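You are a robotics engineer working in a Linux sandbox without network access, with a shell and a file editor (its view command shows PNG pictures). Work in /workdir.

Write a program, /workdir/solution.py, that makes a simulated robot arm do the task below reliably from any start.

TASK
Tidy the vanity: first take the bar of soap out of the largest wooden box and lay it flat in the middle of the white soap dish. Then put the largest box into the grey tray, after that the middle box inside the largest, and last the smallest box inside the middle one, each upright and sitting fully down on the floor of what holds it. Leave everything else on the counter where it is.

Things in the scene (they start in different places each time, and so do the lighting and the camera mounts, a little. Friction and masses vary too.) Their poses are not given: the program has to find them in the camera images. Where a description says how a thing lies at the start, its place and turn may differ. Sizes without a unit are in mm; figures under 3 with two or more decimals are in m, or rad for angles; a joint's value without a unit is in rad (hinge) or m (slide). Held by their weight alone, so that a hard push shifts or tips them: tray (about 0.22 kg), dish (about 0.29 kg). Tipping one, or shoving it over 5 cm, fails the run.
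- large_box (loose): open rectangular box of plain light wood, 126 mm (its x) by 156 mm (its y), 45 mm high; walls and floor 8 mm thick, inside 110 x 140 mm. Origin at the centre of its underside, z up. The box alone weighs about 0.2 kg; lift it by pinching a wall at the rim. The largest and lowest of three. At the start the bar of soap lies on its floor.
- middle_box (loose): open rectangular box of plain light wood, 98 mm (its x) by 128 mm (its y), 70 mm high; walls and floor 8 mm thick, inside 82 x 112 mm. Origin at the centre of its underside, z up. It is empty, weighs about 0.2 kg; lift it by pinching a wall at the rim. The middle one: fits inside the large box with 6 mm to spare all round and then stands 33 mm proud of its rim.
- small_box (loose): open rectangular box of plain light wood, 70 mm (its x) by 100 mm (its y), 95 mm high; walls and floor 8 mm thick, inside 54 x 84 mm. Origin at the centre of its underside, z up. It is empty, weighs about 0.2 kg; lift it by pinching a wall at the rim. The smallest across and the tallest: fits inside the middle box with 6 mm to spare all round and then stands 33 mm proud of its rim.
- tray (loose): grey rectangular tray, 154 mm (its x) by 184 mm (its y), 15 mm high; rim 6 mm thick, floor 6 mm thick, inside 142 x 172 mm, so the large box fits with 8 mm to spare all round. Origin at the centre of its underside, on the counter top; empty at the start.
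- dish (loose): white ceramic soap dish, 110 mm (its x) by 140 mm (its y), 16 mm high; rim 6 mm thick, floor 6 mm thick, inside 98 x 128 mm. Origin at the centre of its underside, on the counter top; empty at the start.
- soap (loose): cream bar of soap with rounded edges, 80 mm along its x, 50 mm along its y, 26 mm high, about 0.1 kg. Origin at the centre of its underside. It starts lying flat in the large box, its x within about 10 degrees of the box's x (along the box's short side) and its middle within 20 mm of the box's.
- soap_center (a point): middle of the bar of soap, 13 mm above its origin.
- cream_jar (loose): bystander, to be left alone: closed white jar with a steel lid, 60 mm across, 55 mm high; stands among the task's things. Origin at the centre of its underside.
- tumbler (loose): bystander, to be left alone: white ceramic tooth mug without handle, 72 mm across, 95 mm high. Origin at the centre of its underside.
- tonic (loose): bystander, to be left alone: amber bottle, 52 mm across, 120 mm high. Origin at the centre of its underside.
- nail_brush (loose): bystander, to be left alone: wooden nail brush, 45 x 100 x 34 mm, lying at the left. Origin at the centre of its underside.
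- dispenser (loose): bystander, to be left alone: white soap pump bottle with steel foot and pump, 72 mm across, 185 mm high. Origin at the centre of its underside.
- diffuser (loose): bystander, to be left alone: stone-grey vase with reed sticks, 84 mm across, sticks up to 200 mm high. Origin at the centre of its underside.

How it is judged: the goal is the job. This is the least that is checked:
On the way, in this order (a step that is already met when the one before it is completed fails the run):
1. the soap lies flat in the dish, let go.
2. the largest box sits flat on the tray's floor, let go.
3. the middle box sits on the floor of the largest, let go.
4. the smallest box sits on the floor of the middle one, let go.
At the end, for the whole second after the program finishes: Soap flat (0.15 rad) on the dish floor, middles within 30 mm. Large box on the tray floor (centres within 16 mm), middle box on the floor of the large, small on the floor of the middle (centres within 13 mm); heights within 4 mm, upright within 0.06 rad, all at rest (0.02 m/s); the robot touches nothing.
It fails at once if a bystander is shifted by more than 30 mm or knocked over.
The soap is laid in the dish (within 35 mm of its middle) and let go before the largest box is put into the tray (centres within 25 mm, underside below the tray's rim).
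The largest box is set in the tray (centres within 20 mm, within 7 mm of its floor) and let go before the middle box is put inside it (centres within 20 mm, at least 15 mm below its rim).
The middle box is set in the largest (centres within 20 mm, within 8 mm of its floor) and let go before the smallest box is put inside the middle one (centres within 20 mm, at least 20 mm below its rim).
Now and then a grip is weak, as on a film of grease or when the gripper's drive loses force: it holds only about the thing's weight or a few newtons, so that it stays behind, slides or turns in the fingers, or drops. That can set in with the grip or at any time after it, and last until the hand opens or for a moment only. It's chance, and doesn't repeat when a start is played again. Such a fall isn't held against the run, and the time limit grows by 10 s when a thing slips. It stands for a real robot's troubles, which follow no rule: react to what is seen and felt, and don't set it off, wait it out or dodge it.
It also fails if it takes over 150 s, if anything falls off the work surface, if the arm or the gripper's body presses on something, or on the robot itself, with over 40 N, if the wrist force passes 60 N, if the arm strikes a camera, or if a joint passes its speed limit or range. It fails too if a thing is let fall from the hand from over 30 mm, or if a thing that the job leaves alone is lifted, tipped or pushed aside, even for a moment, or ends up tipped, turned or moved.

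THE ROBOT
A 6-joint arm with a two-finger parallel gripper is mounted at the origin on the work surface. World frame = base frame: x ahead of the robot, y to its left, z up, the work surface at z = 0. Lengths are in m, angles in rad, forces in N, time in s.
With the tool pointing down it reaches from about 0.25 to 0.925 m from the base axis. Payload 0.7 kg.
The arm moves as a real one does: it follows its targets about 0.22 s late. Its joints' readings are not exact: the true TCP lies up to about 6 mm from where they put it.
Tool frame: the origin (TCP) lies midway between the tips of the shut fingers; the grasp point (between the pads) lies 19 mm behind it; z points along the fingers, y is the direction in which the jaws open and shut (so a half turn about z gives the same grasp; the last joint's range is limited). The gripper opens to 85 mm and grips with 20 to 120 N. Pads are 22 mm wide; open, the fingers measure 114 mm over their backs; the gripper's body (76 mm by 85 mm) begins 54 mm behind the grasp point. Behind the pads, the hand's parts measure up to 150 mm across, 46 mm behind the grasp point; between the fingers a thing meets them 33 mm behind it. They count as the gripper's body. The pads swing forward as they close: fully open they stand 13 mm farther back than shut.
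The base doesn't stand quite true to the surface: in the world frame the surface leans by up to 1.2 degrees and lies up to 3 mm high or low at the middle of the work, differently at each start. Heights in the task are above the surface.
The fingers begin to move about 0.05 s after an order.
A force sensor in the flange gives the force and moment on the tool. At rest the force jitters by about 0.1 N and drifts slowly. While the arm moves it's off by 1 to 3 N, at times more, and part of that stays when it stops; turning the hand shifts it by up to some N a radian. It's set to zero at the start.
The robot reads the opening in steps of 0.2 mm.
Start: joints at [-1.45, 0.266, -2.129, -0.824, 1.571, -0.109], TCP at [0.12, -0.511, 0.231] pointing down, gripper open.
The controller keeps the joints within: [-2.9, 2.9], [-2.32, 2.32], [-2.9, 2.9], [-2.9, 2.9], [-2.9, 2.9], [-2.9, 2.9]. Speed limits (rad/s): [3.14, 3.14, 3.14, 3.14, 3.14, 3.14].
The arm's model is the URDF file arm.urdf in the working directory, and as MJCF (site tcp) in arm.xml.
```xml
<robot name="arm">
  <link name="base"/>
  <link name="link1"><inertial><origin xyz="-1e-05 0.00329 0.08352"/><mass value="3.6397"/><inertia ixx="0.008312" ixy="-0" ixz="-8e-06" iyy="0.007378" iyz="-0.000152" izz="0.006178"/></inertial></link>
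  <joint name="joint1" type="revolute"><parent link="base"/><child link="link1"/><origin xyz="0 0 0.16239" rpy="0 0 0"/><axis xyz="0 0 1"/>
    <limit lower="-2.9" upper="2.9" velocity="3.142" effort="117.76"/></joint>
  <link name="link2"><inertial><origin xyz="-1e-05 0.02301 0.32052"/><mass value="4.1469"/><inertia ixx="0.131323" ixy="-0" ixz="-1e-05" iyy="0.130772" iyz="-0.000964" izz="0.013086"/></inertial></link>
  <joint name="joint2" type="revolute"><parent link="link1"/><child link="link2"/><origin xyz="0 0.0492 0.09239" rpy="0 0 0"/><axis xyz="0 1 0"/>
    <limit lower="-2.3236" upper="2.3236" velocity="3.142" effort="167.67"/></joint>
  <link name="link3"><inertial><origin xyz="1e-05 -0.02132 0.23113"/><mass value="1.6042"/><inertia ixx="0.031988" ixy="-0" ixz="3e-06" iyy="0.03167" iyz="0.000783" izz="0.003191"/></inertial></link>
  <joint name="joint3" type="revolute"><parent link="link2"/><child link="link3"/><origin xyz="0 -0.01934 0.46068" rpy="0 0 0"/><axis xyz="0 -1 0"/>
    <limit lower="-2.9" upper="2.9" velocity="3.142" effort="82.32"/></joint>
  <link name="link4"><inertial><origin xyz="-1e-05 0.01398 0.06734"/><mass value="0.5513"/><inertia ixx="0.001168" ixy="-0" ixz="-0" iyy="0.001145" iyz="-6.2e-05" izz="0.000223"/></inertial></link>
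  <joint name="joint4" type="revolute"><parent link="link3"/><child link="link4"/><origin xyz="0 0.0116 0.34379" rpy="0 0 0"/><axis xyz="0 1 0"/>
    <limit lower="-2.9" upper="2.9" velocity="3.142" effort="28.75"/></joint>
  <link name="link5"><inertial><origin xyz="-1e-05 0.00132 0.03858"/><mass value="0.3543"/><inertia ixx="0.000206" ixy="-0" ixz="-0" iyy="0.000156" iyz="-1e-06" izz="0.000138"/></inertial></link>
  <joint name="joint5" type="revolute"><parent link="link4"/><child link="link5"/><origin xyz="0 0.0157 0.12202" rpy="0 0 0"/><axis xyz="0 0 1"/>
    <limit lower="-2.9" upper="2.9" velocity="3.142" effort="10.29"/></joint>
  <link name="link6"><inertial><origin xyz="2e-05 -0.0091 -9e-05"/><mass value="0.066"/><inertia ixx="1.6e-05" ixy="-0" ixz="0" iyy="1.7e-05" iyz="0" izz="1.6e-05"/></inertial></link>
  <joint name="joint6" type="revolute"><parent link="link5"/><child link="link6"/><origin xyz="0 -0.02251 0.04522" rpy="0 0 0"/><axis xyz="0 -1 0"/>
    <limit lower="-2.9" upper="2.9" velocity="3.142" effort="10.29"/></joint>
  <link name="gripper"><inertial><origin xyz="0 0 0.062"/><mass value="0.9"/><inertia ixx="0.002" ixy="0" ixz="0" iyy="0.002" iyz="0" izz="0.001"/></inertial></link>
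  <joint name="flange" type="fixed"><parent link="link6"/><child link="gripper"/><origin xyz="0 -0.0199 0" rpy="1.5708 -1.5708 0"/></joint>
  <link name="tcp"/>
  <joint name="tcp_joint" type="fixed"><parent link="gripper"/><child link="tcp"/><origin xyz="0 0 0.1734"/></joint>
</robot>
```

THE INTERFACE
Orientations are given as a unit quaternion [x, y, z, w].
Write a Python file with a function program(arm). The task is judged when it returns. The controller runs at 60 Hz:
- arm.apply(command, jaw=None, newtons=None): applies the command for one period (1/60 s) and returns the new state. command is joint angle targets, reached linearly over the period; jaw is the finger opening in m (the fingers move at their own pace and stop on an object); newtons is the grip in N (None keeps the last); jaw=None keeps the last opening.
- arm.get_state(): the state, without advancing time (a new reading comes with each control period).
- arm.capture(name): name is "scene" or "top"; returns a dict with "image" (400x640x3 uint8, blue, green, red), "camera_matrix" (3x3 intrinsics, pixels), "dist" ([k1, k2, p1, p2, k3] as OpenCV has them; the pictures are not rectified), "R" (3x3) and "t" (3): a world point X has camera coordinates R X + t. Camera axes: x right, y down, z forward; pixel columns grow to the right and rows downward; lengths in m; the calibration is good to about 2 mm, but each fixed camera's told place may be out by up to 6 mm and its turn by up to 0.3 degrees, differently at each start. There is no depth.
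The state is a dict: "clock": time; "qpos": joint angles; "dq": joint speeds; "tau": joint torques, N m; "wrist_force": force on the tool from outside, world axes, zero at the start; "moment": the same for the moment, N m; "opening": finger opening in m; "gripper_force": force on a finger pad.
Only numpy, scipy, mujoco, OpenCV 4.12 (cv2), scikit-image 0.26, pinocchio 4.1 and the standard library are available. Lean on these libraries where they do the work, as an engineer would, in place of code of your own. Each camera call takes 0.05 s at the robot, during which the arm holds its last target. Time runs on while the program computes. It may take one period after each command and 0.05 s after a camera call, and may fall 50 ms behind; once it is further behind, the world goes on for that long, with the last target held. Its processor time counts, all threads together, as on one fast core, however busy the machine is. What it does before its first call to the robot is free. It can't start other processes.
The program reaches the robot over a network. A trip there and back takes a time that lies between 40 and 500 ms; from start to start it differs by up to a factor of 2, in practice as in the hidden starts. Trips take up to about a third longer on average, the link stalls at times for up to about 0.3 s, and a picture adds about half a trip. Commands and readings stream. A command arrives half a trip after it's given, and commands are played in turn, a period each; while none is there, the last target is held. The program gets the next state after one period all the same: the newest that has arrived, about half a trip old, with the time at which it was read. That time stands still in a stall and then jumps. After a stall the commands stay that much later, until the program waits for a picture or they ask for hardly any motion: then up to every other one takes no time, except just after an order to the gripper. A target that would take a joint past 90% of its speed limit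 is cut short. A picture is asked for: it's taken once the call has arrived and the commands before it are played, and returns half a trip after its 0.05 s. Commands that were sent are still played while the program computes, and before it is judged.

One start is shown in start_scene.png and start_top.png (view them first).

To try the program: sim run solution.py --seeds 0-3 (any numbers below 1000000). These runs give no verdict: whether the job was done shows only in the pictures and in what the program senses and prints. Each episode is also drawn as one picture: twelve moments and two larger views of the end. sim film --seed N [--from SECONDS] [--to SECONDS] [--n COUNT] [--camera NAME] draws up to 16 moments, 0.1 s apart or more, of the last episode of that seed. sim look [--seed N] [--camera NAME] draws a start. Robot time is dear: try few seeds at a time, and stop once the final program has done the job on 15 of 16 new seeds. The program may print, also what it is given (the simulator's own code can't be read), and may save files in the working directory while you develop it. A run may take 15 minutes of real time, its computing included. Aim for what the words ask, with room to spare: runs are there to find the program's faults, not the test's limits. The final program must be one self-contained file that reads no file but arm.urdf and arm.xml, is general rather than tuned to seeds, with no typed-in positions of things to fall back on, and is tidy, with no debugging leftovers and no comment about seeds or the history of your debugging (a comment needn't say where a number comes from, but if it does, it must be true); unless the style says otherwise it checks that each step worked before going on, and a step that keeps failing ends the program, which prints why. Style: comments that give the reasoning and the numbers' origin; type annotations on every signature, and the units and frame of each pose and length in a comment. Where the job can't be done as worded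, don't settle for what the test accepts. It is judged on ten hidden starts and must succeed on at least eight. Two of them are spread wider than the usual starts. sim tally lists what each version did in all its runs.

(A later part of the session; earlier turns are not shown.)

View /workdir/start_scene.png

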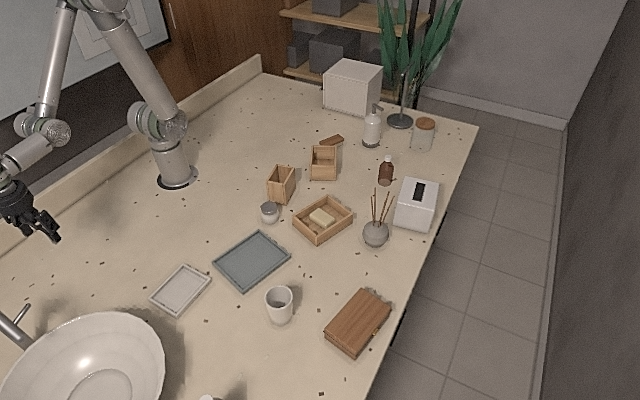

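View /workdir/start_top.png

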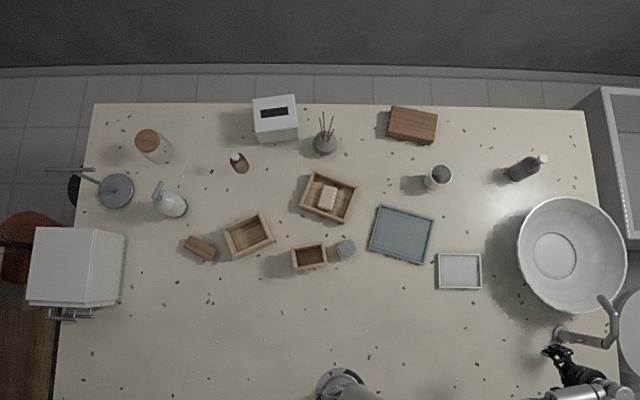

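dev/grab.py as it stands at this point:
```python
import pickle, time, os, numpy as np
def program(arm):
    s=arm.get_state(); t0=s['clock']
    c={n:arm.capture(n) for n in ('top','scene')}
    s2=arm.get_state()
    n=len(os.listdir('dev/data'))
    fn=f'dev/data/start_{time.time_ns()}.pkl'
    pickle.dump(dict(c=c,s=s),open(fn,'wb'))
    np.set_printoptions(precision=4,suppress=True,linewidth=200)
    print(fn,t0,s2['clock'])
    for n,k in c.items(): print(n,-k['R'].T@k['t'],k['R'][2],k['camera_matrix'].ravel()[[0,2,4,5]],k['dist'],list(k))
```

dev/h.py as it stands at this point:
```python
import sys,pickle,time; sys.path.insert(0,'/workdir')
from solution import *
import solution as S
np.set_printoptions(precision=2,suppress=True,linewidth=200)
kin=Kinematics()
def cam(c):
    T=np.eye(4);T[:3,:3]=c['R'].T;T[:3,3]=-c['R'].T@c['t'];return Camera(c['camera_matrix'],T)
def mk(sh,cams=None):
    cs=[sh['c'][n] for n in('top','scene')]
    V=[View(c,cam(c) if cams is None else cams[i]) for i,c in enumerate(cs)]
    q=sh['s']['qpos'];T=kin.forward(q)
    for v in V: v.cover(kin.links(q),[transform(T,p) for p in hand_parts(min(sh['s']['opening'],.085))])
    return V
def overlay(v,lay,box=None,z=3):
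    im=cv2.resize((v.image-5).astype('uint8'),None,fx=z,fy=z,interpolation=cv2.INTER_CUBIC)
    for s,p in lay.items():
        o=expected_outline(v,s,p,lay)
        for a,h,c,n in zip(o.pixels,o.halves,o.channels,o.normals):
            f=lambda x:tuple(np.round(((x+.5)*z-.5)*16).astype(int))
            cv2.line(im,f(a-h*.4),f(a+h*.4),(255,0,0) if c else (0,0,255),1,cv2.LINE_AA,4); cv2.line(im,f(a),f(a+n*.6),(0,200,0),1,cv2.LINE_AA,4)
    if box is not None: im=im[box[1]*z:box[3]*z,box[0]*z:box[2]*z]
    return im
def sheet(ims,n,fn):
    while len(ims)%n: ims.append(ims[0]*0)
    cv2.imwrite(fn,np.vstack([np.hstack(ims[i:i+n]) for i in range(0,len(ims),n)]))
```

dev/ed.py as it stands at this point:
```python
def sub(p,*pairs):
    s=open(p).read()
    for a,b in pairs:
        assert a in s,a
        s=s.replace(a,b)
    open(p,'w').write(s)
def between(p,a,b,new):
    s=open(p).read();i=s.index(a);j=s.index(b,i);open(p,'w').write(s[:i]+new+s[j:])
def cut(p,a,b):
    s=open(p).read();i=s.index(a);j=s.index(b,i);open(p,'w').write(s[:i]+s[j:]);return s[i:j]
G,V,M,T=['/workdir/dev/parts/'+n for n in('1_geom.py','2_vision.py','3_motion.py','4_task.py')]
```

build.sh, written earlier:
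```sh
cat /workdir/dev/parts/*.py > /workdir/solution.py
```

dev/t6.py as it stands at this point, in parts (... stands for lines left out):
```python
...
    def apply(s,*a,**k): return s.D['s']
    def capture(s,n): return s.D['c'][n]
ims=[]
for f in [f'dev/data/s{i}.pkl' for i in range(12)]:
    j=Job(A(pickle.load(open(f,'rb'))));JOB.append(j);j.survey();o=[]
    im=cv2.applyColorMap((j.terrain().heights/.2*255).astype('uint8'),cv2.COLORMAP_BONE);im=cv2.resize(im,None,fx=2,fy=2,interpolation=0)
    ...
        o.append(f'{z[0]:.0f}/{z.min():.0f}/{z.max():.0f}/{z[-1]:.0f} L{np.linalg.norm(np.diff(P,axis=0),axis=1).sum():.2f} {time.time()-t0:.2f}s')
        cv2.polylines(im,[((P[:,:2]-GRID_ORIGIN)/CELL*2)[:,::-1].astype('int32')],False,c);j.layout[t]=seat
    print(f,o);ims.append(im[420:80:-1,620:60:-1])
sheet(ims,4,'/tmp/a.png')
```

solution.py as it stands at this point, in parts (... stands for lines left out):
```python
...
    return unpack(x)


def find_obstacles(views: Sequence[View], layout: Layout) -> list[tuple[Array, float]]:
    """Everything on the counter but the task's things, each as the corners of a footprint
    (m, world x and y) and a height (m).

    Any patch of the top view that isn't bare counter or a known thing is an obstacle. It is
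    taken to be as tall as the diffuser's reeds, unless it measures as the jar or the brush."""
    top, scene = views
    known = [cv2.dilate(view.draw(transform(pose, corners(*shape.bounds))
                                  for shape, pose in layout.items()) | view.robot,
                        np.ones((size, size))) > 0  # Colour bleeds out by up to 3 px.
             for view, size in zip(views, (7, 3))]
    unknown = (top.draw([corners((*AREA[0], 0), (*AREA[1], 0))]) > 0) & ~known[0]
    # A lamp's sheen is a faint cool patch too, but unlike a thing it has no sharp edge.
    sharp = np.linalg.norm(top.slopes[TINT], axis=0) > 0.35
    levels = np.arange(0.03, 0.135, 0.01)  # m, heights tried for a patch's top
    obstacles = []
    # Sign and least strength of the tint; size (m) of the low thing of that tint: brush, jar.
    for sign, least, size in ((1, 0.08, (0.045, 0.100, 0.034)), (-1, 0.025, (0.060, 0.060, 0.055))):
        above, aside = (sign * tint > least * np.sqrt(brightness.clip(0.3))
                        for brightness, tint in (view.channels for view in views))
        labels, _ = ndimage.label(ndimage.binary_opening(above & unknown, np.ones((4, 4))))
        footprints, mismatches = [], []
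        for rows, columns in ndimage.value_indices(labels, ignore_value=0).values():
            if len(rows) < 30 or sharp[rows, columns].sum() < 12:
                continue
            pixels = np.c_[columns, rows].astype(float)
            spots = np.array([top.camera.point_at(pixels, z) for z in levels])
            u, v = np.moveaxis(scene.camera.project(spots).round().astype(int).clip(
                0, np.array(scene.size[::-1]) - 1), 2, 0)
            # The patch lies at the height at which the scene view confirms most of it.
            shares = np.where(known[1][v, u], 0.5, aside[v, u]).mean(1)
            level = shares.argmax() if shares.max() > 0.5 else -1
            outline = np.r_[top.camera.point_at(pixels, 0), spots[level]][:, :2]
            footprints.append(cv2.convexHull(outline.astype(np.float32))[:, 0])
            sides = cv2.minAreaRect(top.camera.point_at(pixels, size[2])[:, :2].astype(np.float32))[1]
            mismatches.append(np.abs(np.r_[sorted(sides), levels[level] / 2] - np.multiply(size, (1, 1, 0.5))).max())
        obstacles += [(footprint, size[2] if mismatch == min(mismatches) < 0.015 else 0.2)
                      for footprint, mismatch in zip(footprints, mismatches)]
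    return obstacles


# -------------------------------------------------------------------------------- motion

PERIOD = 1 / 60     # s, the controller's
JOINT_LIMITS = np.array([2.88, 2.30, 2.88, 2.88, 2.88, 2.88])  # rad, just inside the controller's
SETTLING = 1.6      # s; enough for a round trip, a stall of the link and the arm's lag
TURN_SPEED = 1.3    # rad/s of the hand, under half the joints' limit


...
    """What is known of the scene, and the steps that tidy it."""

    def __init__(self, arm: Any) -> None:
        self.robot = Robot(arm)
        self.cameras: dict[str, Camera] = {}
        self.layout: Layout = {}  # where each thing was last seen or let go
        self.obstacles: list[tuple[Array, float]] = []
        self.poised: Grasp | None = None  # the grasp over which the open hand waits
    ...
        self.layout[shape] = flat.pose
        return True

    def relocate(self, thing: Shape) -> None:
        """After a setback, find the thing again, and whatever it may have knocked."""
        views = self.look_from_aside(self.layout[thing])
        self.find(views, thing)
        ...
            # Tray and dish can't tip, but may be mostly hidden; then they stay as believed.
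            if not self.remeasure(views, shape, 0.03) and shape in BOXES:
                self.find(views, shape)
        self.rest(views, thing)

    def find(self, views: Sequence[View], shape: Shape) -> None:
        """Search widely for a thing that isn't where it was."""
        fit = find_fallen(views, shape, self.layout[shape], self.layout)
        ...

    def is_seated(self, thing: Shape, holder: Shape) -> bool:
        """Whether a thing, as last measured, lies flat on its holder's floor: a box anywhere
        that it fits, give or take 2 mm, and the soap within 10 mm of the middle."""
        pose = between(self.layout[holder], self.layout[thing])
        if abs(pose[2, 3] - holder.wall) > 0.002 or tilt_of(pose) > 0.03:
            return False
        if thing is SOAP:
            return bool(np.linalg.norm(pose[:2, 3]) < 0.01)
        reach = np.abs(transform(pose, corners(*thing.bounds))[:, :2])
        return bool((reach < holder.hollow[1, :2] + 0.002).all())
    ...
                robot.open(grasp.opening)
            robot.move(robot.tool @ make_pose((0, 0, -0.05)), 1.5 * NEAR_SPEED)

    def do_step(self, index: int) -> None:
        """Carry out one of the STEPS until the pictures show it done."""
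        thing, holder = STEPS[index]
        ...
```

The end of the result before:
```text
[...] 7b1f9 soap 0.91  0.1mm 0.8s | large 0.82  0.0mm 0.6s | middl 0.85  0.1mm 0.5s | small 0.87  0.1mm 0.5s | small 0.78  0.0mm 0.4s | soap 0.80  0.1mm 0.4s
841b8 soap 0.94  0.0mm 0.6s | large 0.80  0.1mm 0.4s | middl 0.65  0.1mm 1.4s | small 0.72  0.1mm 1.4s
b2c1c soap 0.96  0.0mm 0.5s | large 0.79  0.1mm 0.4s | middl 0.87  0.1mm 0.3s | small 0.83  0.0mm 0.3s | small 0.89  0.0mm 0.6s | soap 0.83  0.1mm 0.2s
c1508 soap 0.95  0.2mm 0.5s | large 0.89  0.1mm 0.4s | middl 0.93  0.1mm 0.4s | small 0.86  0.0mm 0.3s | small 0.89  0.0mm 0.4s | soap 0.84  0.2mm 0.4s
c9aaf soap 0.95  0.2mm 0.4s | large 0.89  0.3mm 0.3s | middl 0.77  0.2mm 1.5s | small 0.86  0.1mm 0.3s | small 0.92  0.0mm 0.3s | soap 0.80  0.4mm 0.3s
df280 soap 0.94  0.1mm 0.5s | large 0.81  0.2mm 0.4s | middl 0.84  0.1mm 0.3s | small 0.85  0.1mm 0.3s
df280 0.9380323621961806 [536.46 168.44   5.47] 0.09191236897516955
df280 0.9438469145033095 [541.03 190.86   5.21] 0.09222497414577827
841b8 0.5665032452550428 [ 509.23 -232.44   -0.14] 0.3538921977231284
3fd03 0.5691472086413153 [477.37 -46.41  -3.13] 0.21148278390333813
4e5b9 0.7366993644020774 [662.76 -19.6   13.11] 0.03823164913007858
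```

```bash
cd /workdir; sed -i '/for n,k in c.items/d' dev/grab.py; sim run dev/grab.py --seeds 100-123 | grep -E "^seed|start_" | paste - - | awk '{gsub(":","",$2); print "mv " $6 " dev/data/s" $2 ".pkl"}' | sh; ls dev/data | head -50 | tr '\n' ' '
cat > dev/t6.py <<'E'
from h import *
import glob
S.LOG=lambda *a:None
class A:
    def __init__(s,D): s.D=D
    def get_state(s): return s.D['s']
    def apply(s,*a,**k): return s.D['s']
    def capture(s,n): return s.D['c'][n]
ims=[]
for i in range(100,124):
    D=pickle.load(open(f'dev/data/s{i}.pkl','rb'));j=Job(A(D));o=[]
    try: j.survey()
    except GiveUp as e: print(i,'FAIL',e);continue
    V=j.look();sc=np.array([search(V,s,[p],np.zeros((1,3)),j.layout)[0].support for s,p in j.layout.items()])
    su=np.array([fit_pose(V,s,p,j.layout,ON_SURFACE).support for s,p in j.layout.items()])
    tn=np.array([np.median(V[0].channels[1][V[0].draw([transform(j.layout[s],corners(*s.hollow))])>0]) for s in(TRAY,DISH,MIDDLE)])
    v=V[0];cells=np.array([[0,.0025,0],[.0025,0,-.7],[0,0,0],[0,0,1]])
    im=cv2.warpPerspective(v.image.astype('uint8'),v.camera.matrix@np.linalg.inv(v.camera.pose)[:3]@cells,(560,400),flags=cv2.WARP_INVERSE_MAP+1)
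    px=lambda P:((P[:,:2]-[0,-.7])/.0025)[:,::-1].astype('int32')
    for poly,h in j.obstacles: cv2.polylines(im,[px(poly)],True,(0,0,255) if h>.1 else (0,255,0))
    for s,p in j.layout.items(): cv2.polylines(im,[cv2.convexHull(px(transform(p,corners(*s.bounds))))],True,(255,0,0))
    for (t,h),c in zip(STEPS,[(0,255,255),(255,0,255),(255,255,0),(255,255,255)]):
        g=j.choose_grasp(t,h);held=np.linalg.inv(g.tool)
        load=np.r_[hand_underside(g.width),transform(held,lattice(t.bounds[0],t.bounds[1]*[1,1,0]))]
        seat=j.layout[h]@g.seat;ab=raised(seat,h.height-h.wall+HEADROOM)@g.tool
        P,sh=j.terrain(t).route(j.layout[t]@g.tool,ab,load,True);z=(P[2:-2,2]-g.tool[2,3])*1e3
        o.append(f'{z.max():.0f} r{np.linalg.norm(P[:,:2],axis=1).min():.2f}');cv2.polylines(im,[px(P)],False,c);j.layout[t]=seat
    print(i,sc,su.min().round(2),tn,o);ims.append(im[399:80:-1,540:20:-1])
sheet(ims,4,'/tmp/a.png')
E
python dev/t6.py
```

View /tmp/a.png

```text
explore.pkl run_1d54c.pkl run_3fd03.pkl run_45054.pkl run_4e5b9.pkl run_5cee3.pkl run_7b1f9.pkl run_841b8.pkl run_b2c1c.pkl run_c1508.pkl run_c9aaf.pkl run_df280.pkl s0.pkl s1.pkl s10.pkl s100.pkl s101.pkl s102.pkl s103.pkl s104.pkl s105.pkl s106.pkl s107.pkl s108.pkl s109.pkl s11.pkl s110.pkl s111.pkl s112.pkl s113.pkl s114.pkl s115.pkl s116.pkl s117.pkl s118.pkl s119.pkl s120.pkl s121.pkl s122.pkl s123.pkl s2.pkl s3.pkl s4.pkl s5.pkl s6.pkl s7.pkl s8.pkl s9.pkl 100 [0.72 0.87 0.8  0.85 0.84 0.95] 0.73 [-0.12 -0.12  0.14] ['73 r0.52', '60 r0.46', '79 r0.51', '112 r0.52']
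101 [0.66 0.88 0.82 0.79 0.86 0.87] 0.72 [-0.15 -0.14  0.19] ['73 r0.47', '83 r0.48', '79 r0.49', '112 r0.54']
102 [0.73 0.88 0.81 0.78 0.88 0.91] 0.77 [-0.13 -0.12  0.16] ['73 r0.53', '60 r0.56', '79 r0.47', '112 r0.39']
103 [0.6  0.77 0.83 0.71 0.84 0.91] 0.63 [-0.13 -0.13  0.23] ['73 r0.55', '43 r0.46', '79 r0.44', '112 r0.48']
104 [0.69 0.87 0.75 0.85 0.8  0.93] 0.79 [-0.13 -0.13  0.18] ['98 r0.48', '123 r0.44', '79 r0.43', '112 r0.59']
105 [0.74 0.86 0.89 0.9  0.89 0.79] 0.72 [-0.13 -0.09  0.21] ['73 r0.66', '123 r0.52', '123 r0.35', '112 r0.50']
106 [0.58 0.88 0.89 0.88 0.92 0.95] 0.61 [-0.13 -0.13  0.21] ['73 r0.52', '83 r0.36', '79 r0.44', '112 r0.36']
107 [0.64 0.78 0.79 0.77 0.84 0.94] 0.74 [-0.13 -0.11  0.21] ['73 r0.47', '44 r0.42', '79 r0.51', '112 r0.46']
108 [0.65 0.88 0.85 0.85 0.88 0.95] 0.71 [-0.14 -0.12  0.2 ] ['73 r0.49', '60 r0.43', '79 r0.46', '112 r0.47']
109 [0.68 0.81 0.86 0.79 0.86 0.91] 0.69 [-0.16 -0.08  0.2 ] ['73 r0.51', '43 r0.43', '79 r0.44', '112 r0.46']
110 [0.71 0.9  0.85 0.73 0.8  0.92] 0.78 [-0.11 -0.13  0.16] ['163 r0.37', '43 r0.60', '79 r0.46', '112 r0.56']
111 [0.74 0.9  0.77 0.8  0.71 0.89] 0.67 [-0.14 -0.14  0.2 ] ['73 r0.53', '60 r0.49', '79 r0.44', '112 r0.58']
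112 [0.57 0.82 0.78 0.85 0.75 0.96] 0.7 [-0.13 -0.1   0.19] ['73 r0.35', '98 r0.50', '79 r0.44', '112 r0.60']
113 [0.64 0.8  0.69 0.7  0.69 0.83] 0.68 [-0.13 -0.11  0.16] ['73 r0.59', '83 r0.51', '79 r0.35', '112 r0.35']
114 [0.72 0.91 0.84 0.89 0.88 0.96] 0.74 [-0.13 -0.14  0.21] ['123 r0.62', '123 r0.47', '123 r0.48', '112 r0.49']
115 [0.67 0.9  0.84 0.81 0.8  0.92] 0.78 [-0.13 -0.14  0.13] ['73 r0.57', '60 r0.52', '79 r0.40', '112 r0.47']
116 [0.66 0.86 0.81 0.8  0.83 0.86] 0.75 [-0.09 -0.11  0.14] ['73 r0.53', '43 r0.53', '79 r0.50', '112 r0.52']
117 [0.61 0.88 0.7  0.73 0.86 0.92] 0.69 [-0.15 -0.13  0.16] ['123 r0.39', '123 r0.46', '79 r0.57', '112 r0.48']
118 [0.47 0.85 0.83 0.85 0.76 0.96] 0.69 [-0.13 -0.09  0.18] ['73 r0.35', '123 r0.36', '123 r0.53', '112 r0.49']
119 [0.66 0.88 0.83 0.8  0.85 0.93] 0.71 [-0.14 -0.14  0.17] ['73 r0.53', '43 r0.55', '79 r0.50', '112 r0.43']
120 [0.7  0.87 0.82 0.86 0.85 0.89] 0.75 [-0.14 -0.12  0.21] ['78 r0.50', '123 r0.43', '79 r0.46', '112 r0.36']
121 [0.62 0.89 0.79 0.84 0.83 0.94] 0.66 [-0.12 -0.11  0.14] ['73 r0.36', '123 r0.45', '79 r0.59', '112 r0.47']
122 [0.63 0.89 0.83 0.83 0.85 0.95] 0.74 [-0.14 -0.11  0.14] ['73 r0.38', '123 r0.42', '79 r0.44', '112 r0.62']
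123 [0.7  0.88 0.83 0.83 0.85 0.96] 0.73 [-0.13 -0.13  0.17] ['73 r0.53', '123 r0.48', '79 r0.50', '112 r0.42']
```

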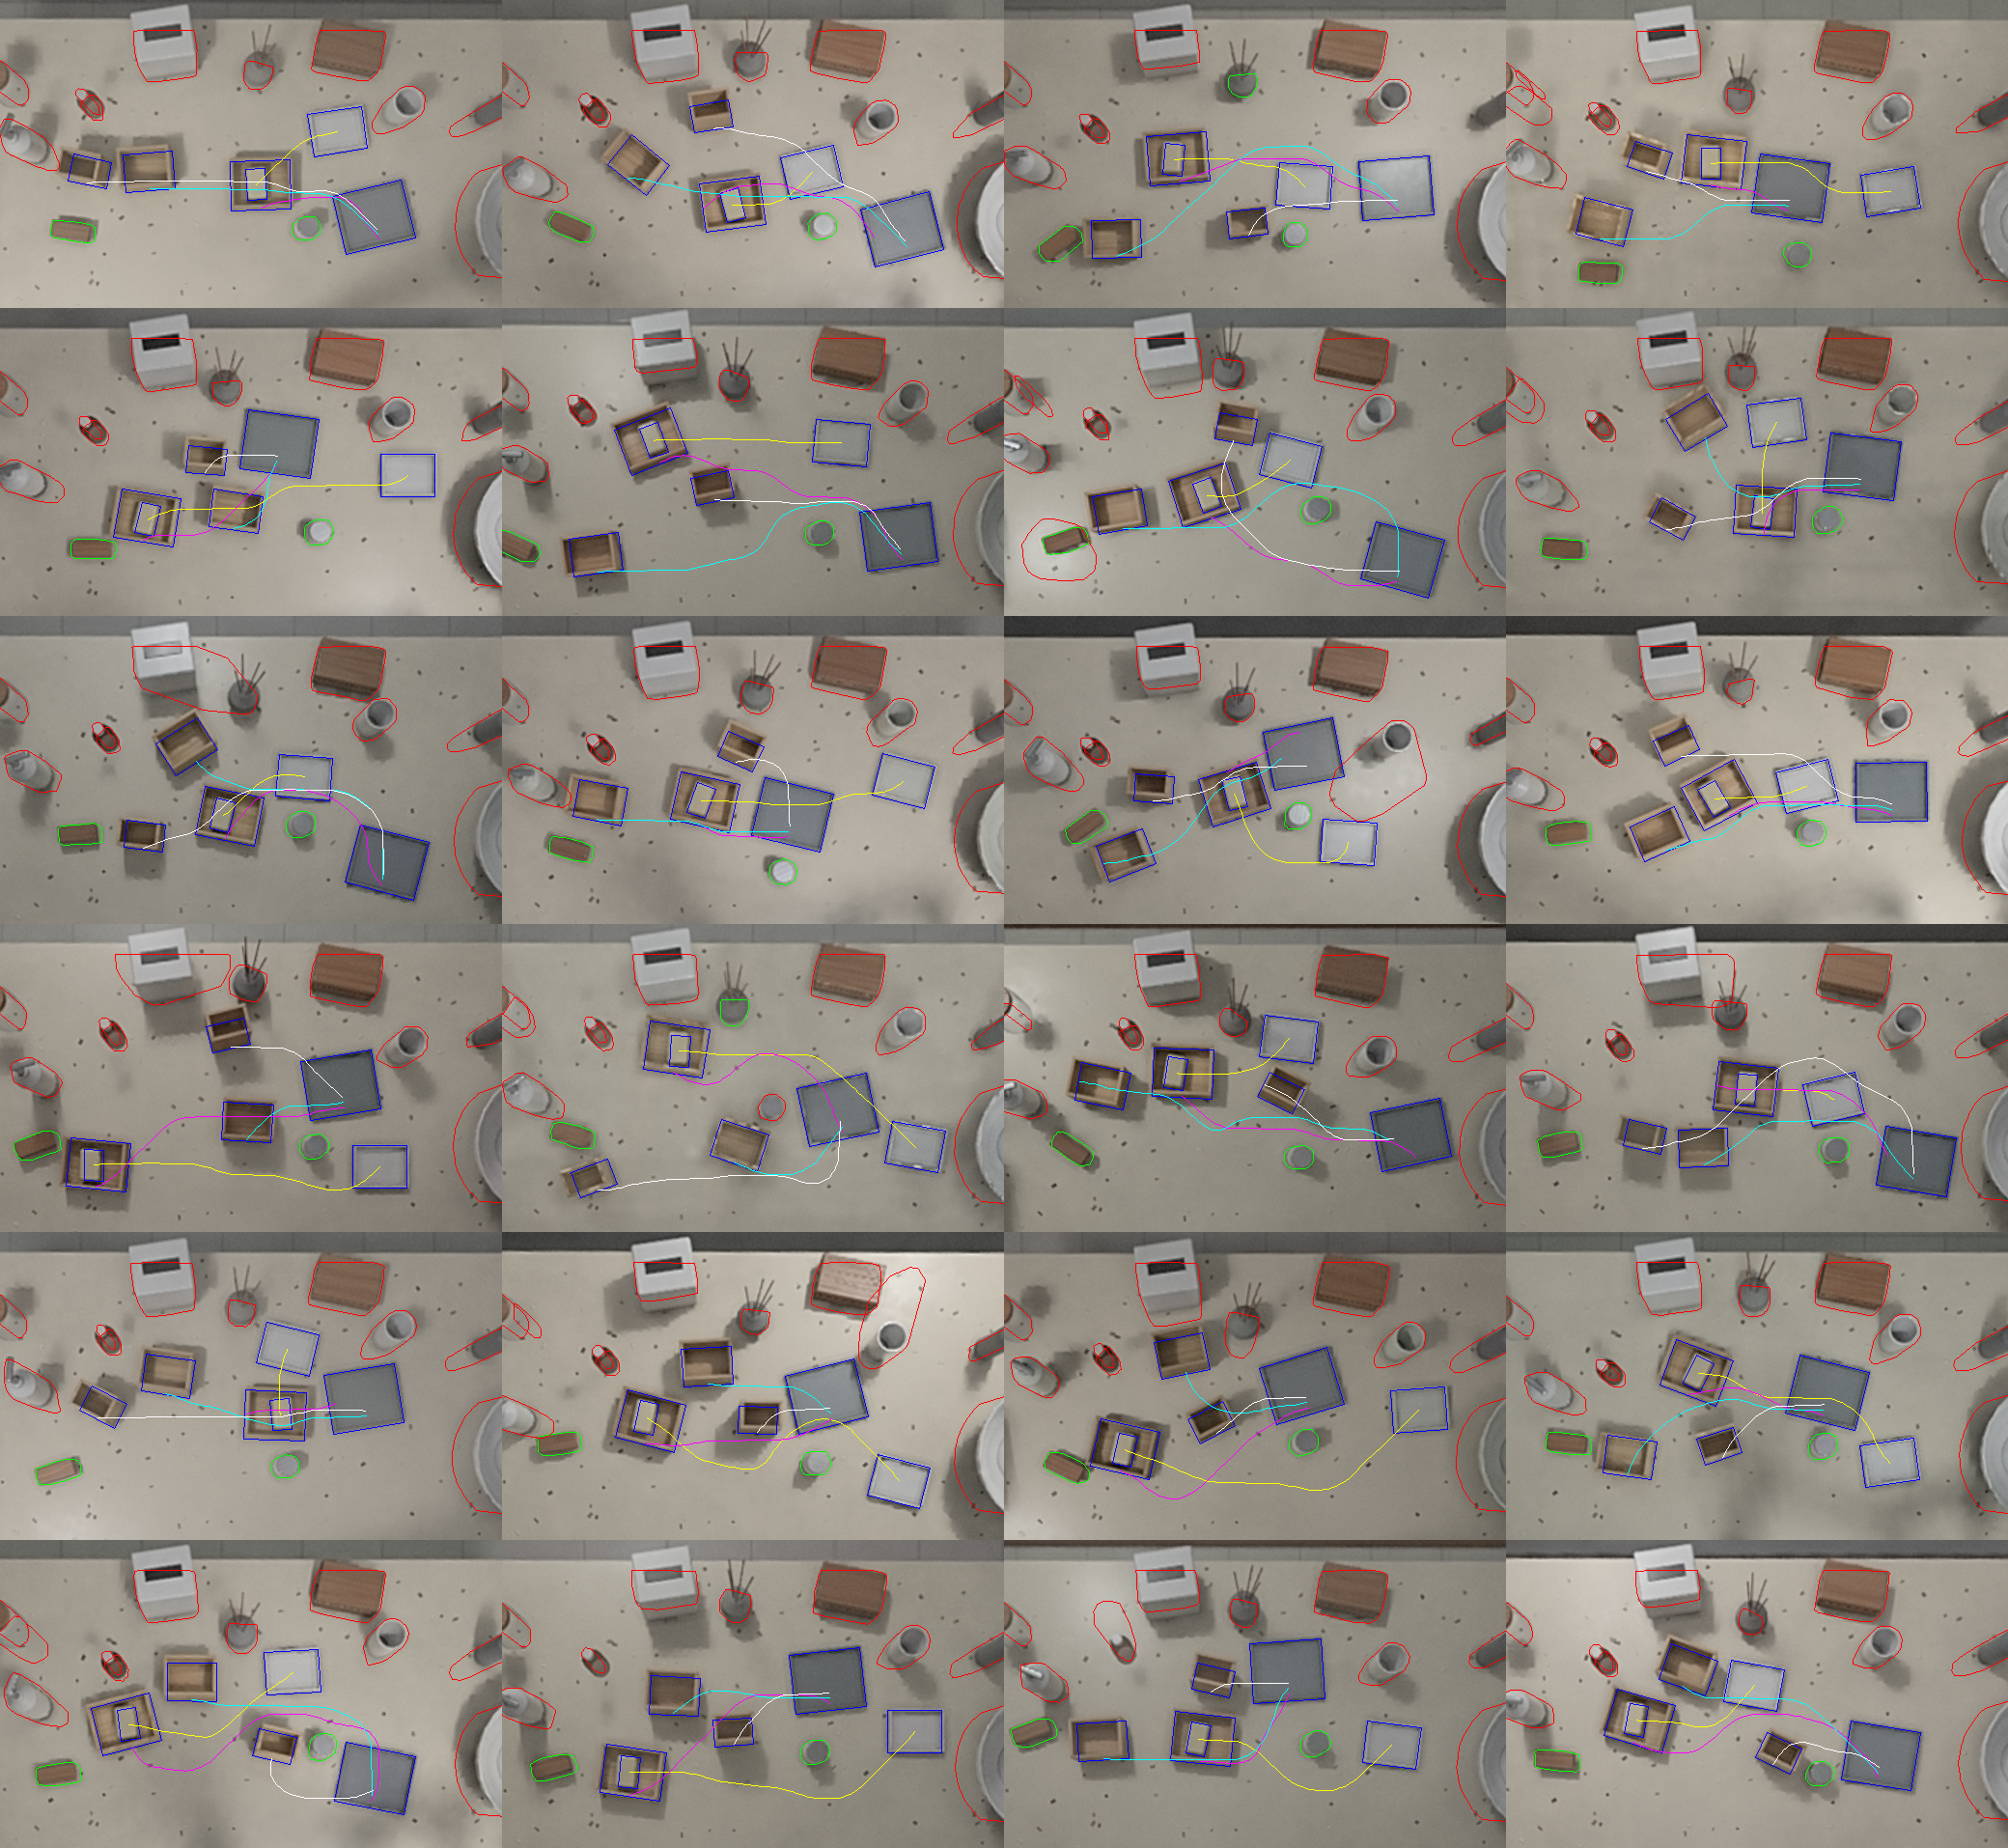

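```bash
cd /workdir/dev; python - <<'E'
from ed import *
s=open(V).read();s=s[:s.index("def find_obstacles")]+'''def find_obstacles(views: Sequence[View], layout: Layout) -> list[tuple[Array, float]]:
    """Everything on the counter but the task's things, each as the corners of a footprint
    (m, world x and y) and a height (m).

    Any patch of the top view that isn't bare counter or a known thing is an obstacle. It is
    taken to be as tall as the diffuser's reeds, unless it measures as the jar or the brush."""
    top, scene = views
    things = [transform(pose, corners(*shape.bounds)) for shape, pose in layout.items()]
    # From above, a thing's colour bleeds out by up to 3 px.
    known = [cv2.dilate(view.draw(things) | view.robot, np.ones((size, size))) > 0
             for view, size in zip(views, (7, 3))]
    unknown = (top.draw([corners((*AREA[0], 0), (*AREA[1], 0))]) > 0) & ~known[0]
    above, aside = (tint / np.sqrt(brightness.clip(0.3))
                    for brightness, tint in (view.channels for view in views))
    above *= unknown
    # A lamp's sheen is a cool patch too, but faint, wider than the bystanders, and without
    # a sharp edge. The median filter takes only 8-bit pictures, hence the scaling.
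    above += cv2.medianBlur((-1000 * above).clip(0, 40).astype(np.uint8), 41) / 1000
    sharp = np.linalg.norm(top.slopes[TINT], axis=0) > 0.35
    levels = np.arange(0.03, 0.135, 0.01)  # m, heights tried for a patch's top
    obstacles = []
    # Sign and least strength of the tint, and size (m) of the low thing that has it: brush, jar.
    for sign, least, size in ((1, 0.08, (0.045, 0.1, 0.034)), (-1, 0.025, (0.06, 0.06, 0.055))):
        labels, _ = ndimage.label(ndimage.binary_opening(sign * above > least, np.ones((4, 4))))
        contrary = ndimage.binary_dilation(-sign * above > 0.06, iterations=4)
        footprints, mismatches = [], []
        for patch in ndimage.value_indices(labels, ignore_value=0).values():
            pixels = np.array(patch[::-1], float).T
            if len(pixels) < 30 or sharp[patch].sum() < 12:
                continue
            # The patch lies at the height at which the scene view confirms most of it.
            spots = np.array([top.camera.point_at(pixels, z) for z in levels])
            u, v = scene.camera.project(spots).round().astype(int).clip(
                0, np.array(scene.size[::-1]) - 1).transpose(2, 0, 1)
            shares = np.where(known[1][v, u], 0.5, sign * aside[v, u] > least).mean(1)
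            level = shares.argmax() if shares.max() > 0.5 else -1
            outline = np.r_[top.camera.point_at(pixels, 0), spots[level]][:, :2]
            footprints.append(cv2.convexHull(outline.astype(np.float32))[:, 0])
            # Vase and bottle are of like size, but carry reeds and a cap of the contrary tint.
            sides = cv2.minAreaRect(top.camera.point_at(pixels, size[2])[:, :2].astype(np.float32))
            errors = (np.r_[sorted(sides[1]), levels[level]] - size) * (1, 1, 0.5)
            mismatches.append(np.linalg.norm(errors) + 0.05 * contrary[patch].mean())
            DBG.append((sign,np.linalg.norm(errors)*1e3,contrary[patch].mean()))
        obstacles += [(footprint, size[2] if mismatch == min(mismatches) < 0.02 else 0.2)
                      for footprint, mismatch in zip(footprints, mismatches)]
    return obstacles
'''
open(V,'w').write(s)
between(T,"    def do_step","JOB = []",'''    def do_step(self, thing: Shape, holder: Shape,
                following: tuple[Shape, Shape] | None) -> list[View]:
        """Put a thing into its holder, until the pictures show it there; returns them."""
        for _ in range(TRIES):
            try:
                self.transfer(thing, holder)
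                # The pictures that calibrate the hand for the following step also check this one.
                views = (self.poise(*following) if following
                         else self.look_from_aside(self.layout[holder]))
                if self.remeasure(views, thing, 0.012) and self.is_seated(thing, holder):
                    return views
                trouble = f"it is not seen to sit in the {holder.name}"
            except Setback as setback:
                trouble = str(setback)
            print(f"{thing.name}: {trouble}; looking again")
            views = self.relocate(thing)
            if self.is_seated(thing, holder):
                return views
        raise GiveUp(f"the {thing.name} is not in the {holder.name} after {TRIES} tries: {trouble}")

    def run(self) -> None:
        """The whole task, in its order."""
        self.survey()
        for (thing, holder), following in zip(STEPS, (*STEPS[1:], None)):
            views = self.do_step(thing, holder, following)
            off = np.linalg.norm(between(self.layout[holder], self.layout[thing])[:2, 3])
            print(f"The {thing.name} is in the {holder.name}, {off * 1000:.1f} mm off its middle.")
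        # Boxes were carried over the dish, and one that fell may have knocked the soap.
        if not self.remeasure(views, SOAP, 0.012):
            self.relocate(SOAP)
        if not self.is_seated(SOAP, DISH):
            self.do_step(SOAP, DISH, None)


def program(arm: Any) -> None:
    """Do the task, or stop and print why it can't be done."""
    try:
        Job(arm).run()
        print("The vanity is tidy.")
    except (GiveUp, Setback) as reason:
        print(f"Stopped: {reason}.")


''')
sub(T,('''    def relocate(self, thing: Shape) -> None:
        """After a setback, find the thing again, and whatever it may have knocked."""''','''    def relocate(self, thing: Shape) -> list[View]:
        """Find a thing again, and whatever it may have knocked; returns the views."""'''),
("        self.rest(views, thing)\n","        self.rest(views, thing)\n        return views\n"),
("        self.robot = Robot(arm)\n","        self.robot = Robot(arm)\n        JOB.append(self)\n"),
("the soap within 10 mm of the middle","the soap within 12 mm of the middle"),("np.linalg.norm(pose[:2, 3]) < 0.01)","np.linalg.norm(pose[:2, 3]) < 0.012)"))
s=open('inject.txt').read()
s=s.replace("n = 0; cur = None","n = 0; cur = None; hide = 0; last = None").replace("s.n = ticks","s.n = abs(ticks); s.hide = 80 * (ticks < 0)")
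s=s.replace("            return arm.apply(q, jaw=jaw, newtons=newtons)","""            st = dict(arm.apply(q, jaw=jaw, newtons=newtons))
            if s.hide > 0:
                s.hide -= 1; st['opening'] = s.last['opening']; st['gripper_force'] = s.last['gripper_force']
            s.last = st
            return st""")
open('inject.txt','w').write(s)
E
cd ..; sh dev/build.sh; sed -i 's/    print(i,sc,su.min().round(2),tn,o)/    print(i,[(s,round(a),round(float(b),2)) for s,a,b in DBG if a<25] if DBG.pop(0) is not None and DBG.pop(0) is not None else 0,[h for _,h in j.obstacles if h<.1],o);DBG.clear()/; s/range(100,124)/[*range(12),*range(100,124)]/; s/sheet(ims,4/sheet(ims[12:],4/' dev/t6.py; python dev/t6.py
```

View /tmp/a.png

```text
0 [(1, 11, 0.0), (-1, 4, 0.0)] [0.034, 0.055] ['73 r0.37', '43 r0.39', '79 r0.67', '112 r0.52']
1 [(1, 13, 0.0), (-1, 13, 0.01), (-1, 6, 0.0)] [0.034, 0.055] ['73 r0.55', '98 r0.35', '83 r0.48', '112 r0.46']
2 [(1, 16, 0.0), (-1, 21, 0.02), (-1, 14, 0.0)] [0.034, 0.055] ['73 r0.44', '123 r0.40', '79 r0.52', '112 r0.45']
3 [(1, 5, 0.0), (-1, 16, 0.0), (-1, 5, 0.0)] [0.034, 0.055] ['73 r0.48', '43 r0.58', '79 r0.44', '112 r0.46']
4 [(1, 11, 0.0), (-1, 14, 0.01), (-1, 4, 0.0)] [0.034, 0.055] ['78 r0.50', '123 r0.43', '79 r0.58', '112 r0.47']
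5 [(1, 5, 0.0), (-1, 7, 0.0)] [0.034, 0.055] ['73 r0.47', '83 r0.36', '83 r0.36', '112 r0.37']
6 [(1, 10, 0.0), (-1, 18, 0.0), (-1, 6, 0.0)] [0.034, 0.055] ['73 r0.55', '43 r0.50', '123 r0.60', '112 r0.57']
7 [(1, 5, 0.0), (-1, 11, 0.0), (-1, 6, 0.0)] [0.034, 0.055] ['73 r0.51', '43 r0.46', '79 r0.61', '112 r0.48']
8 [(1, 13, 0.0), (-1, 20, 0.0), (-1, 3, 0.0)] [0.034, 0.055] ['73 r0.39', '98 r0.35', '79 r0.51', '112 r0.52']
9 [(1, 7, 0.0), (-1, 18, 0.01), (-1, 5, 0.0)] [0.034, 0.055] ['73 r0.64', '83 r0.44', '79 r0.41', '112 r0.35']
10 [(1, 11, 0.0), (-1, 20, 0.01), (-1, 7, 0.0)] [0.034, 0.055] ['73 r0.53', '98 r0.45', '79 r0.53', '112 r0.42']
11 [(1, 9, 0.0), (-1, 22, 0.01), (-1, 15, 0.0)] [0.034, 0.055] ['98 r0.42', '98 r0.36', '79 r0.38', '112 r0.41']
100 [(1, 5, 0.0), (-1, 15, 0.0), (-1, 4, 0.0)] [0.034, 0.055] ['73 r0.52', '60 r0.46', '79 r0.51', '112 r0.52']
101 [(1, 9, 0.0), (-1, 21, 0.02), (-1, 4, 0.0)] [0.034, 0.055] ['73 r0.47', '83 r0.48', '79 r0.49', '112 r0.54']
102 [(1, 13, 0.0), (-1, 20, 0.0), (-1, 13, 0.0)] [0.034, 0.055] ['73 r0.53', '60 r0.56', '79 r0.47', '112 r0.39']
103 [(1, 7, 0.0), (-1, 12, 0.0), (-1, 4, 0.0)] [0.034, 0.055] ['73 r0.55', '43 r0.46', '79 r0.44', '112 r0.48']
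104 [(1, 8, 0.0), (-1, 21, 0.02), (-1, 6, 0.0)] [0.034, 0.055] ['98 r0.48', '123 r0.44', '79 r0.43', '112 r0.59']
105 [(1, 10, 0.0), (-1, 17, 0.0), (-1, 4, 0.0)] [0.034, 0.055] ['73 r0.66', '123 r0.52', '123 r0.35', '112 r0.50']
106 [(1, 8, 0.0), (-1, 15, 0.02), (-1, 11, 0.0)] [0.034, 0.055] ['73 r0.52', '83 r0.36', '83 r0.35', '112 r0.36']
107 [(1, 9, 0.0), (-1, 17, 0.03), (-1, 5, 0.0)] [0.034, 0.055] ['73 r0.47', '44 r0.42', '79 r0.51', '112 r0.46']
108 [(1, 5, 0.0), (-1, 5, 0.0)] [0.034, 0.055] ['73 r0.49', '60 r0.43', '79 r0.46', '112 r0.48']
109 [(1, 8, 0.0), (-1, 17, 0.02), (-1, 3, 0.0)] [0.034, 0.055] ['73 r0.51', '43 r0.42', '79 r0.44', '112 r0.46']
110 [(1, 7, 0.0), (-1, 19, 0.01), (-1, 3, 0.0)] [0.034, 0.055] ['73 r0.37', '43 r0.48', '79 r0.41', '112 r0.56']
111 [(1, 11, 0.0), (-1, 17, 0.0), (-1, 3, 0.0)] [0.034, 0.055] ['73 r0.53', '60 r0.49', '79 r0.44', '112 r0.58']
112 [(1, 12, 0.0), (-1, 18, 0.07), (-1, 6, 0.0)] [0.034, 0.055] ['73 r0.35', '98 r0.50', '79 r0.44', '112 r0.60']
113 [(1, 9, 0.0), (-1, 24, 0.05), (-1, 18, 0.0), (-1, 13, 0.0)] [0.034, 0.055] ['73 r0.59', '83 r0.51', '79 r0.36', '112 r0.35']
114 [(1, 8, 0.0), (-1, 19, 0.0), (-1, 5, 0.0)] [0.034, 0.055] ['123 r0.62', '123 r0.47', '123 r0.48', '112 r0.49']
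115 [(1, 8, 0.0), (-1, 21, 0.0), (-1, 10, 0.0)] [0.034, 0.055] ['73 r0.57', '60 r0.52', '79 r0.40', '112 r0.47']
116 [(1, 7, 0.0), (-1, 16, 0.0), (-1, 4, 0.0)] [0.034, 0.055] ['73 r0.53', '43 r0.53', '79 r0.50', '112 r0.52']
117 [(1, 7, 0.0), (-1, 18, 0.0), (-1, 4, 0.0)] [0.034, 0.055] ['123 r0.39', '123 r0.46', '79 r0.57', '112 r0.48']
118 [(1, 16, 0.0), (-1, 6, 0.0)] [0.034, 0.055] ['73 r0.35', '123 r0.36', '123 r0.54', '112 r0.49']
119 [(1, 9, 0.0), (-1, 16, 0.02), (-1, 4, 0.0)] [0.034, 0.055] ['73 r0.53', '43 r0.55', '79 r0.50', '112 r0.43']
120 [(1, 9, 0.0), (-1, 14, 0.01), (-1, 5, 0.0)] [0.034, 0.055] ['73 r0.50', '123 r0.43', '79 r0.46', '112 r0.36']
121 [(1, 10, 0.0), (-1, 13, 0.0), (-1, 6, 0.0)] [0.034, 0.055] ['73 r0.36', '123 r0.45', '79 r0.59', '112 r0.47']
122 [(1, 8, 0.0), (-1, 16, 0.0), (-1, 8, 0.0)] [0.034, 0.055] ['73 r0.38', '123 r0.42', '79 r0.44', '112 r0.62']
123 [(1, 8, 0.0), (-1, 20, 0.0), (-1, 8, 0.0)] [0.034, 0.055] ['73 r0.53', '123 r0.48', '79 r0.50', '112 r0.42']
```

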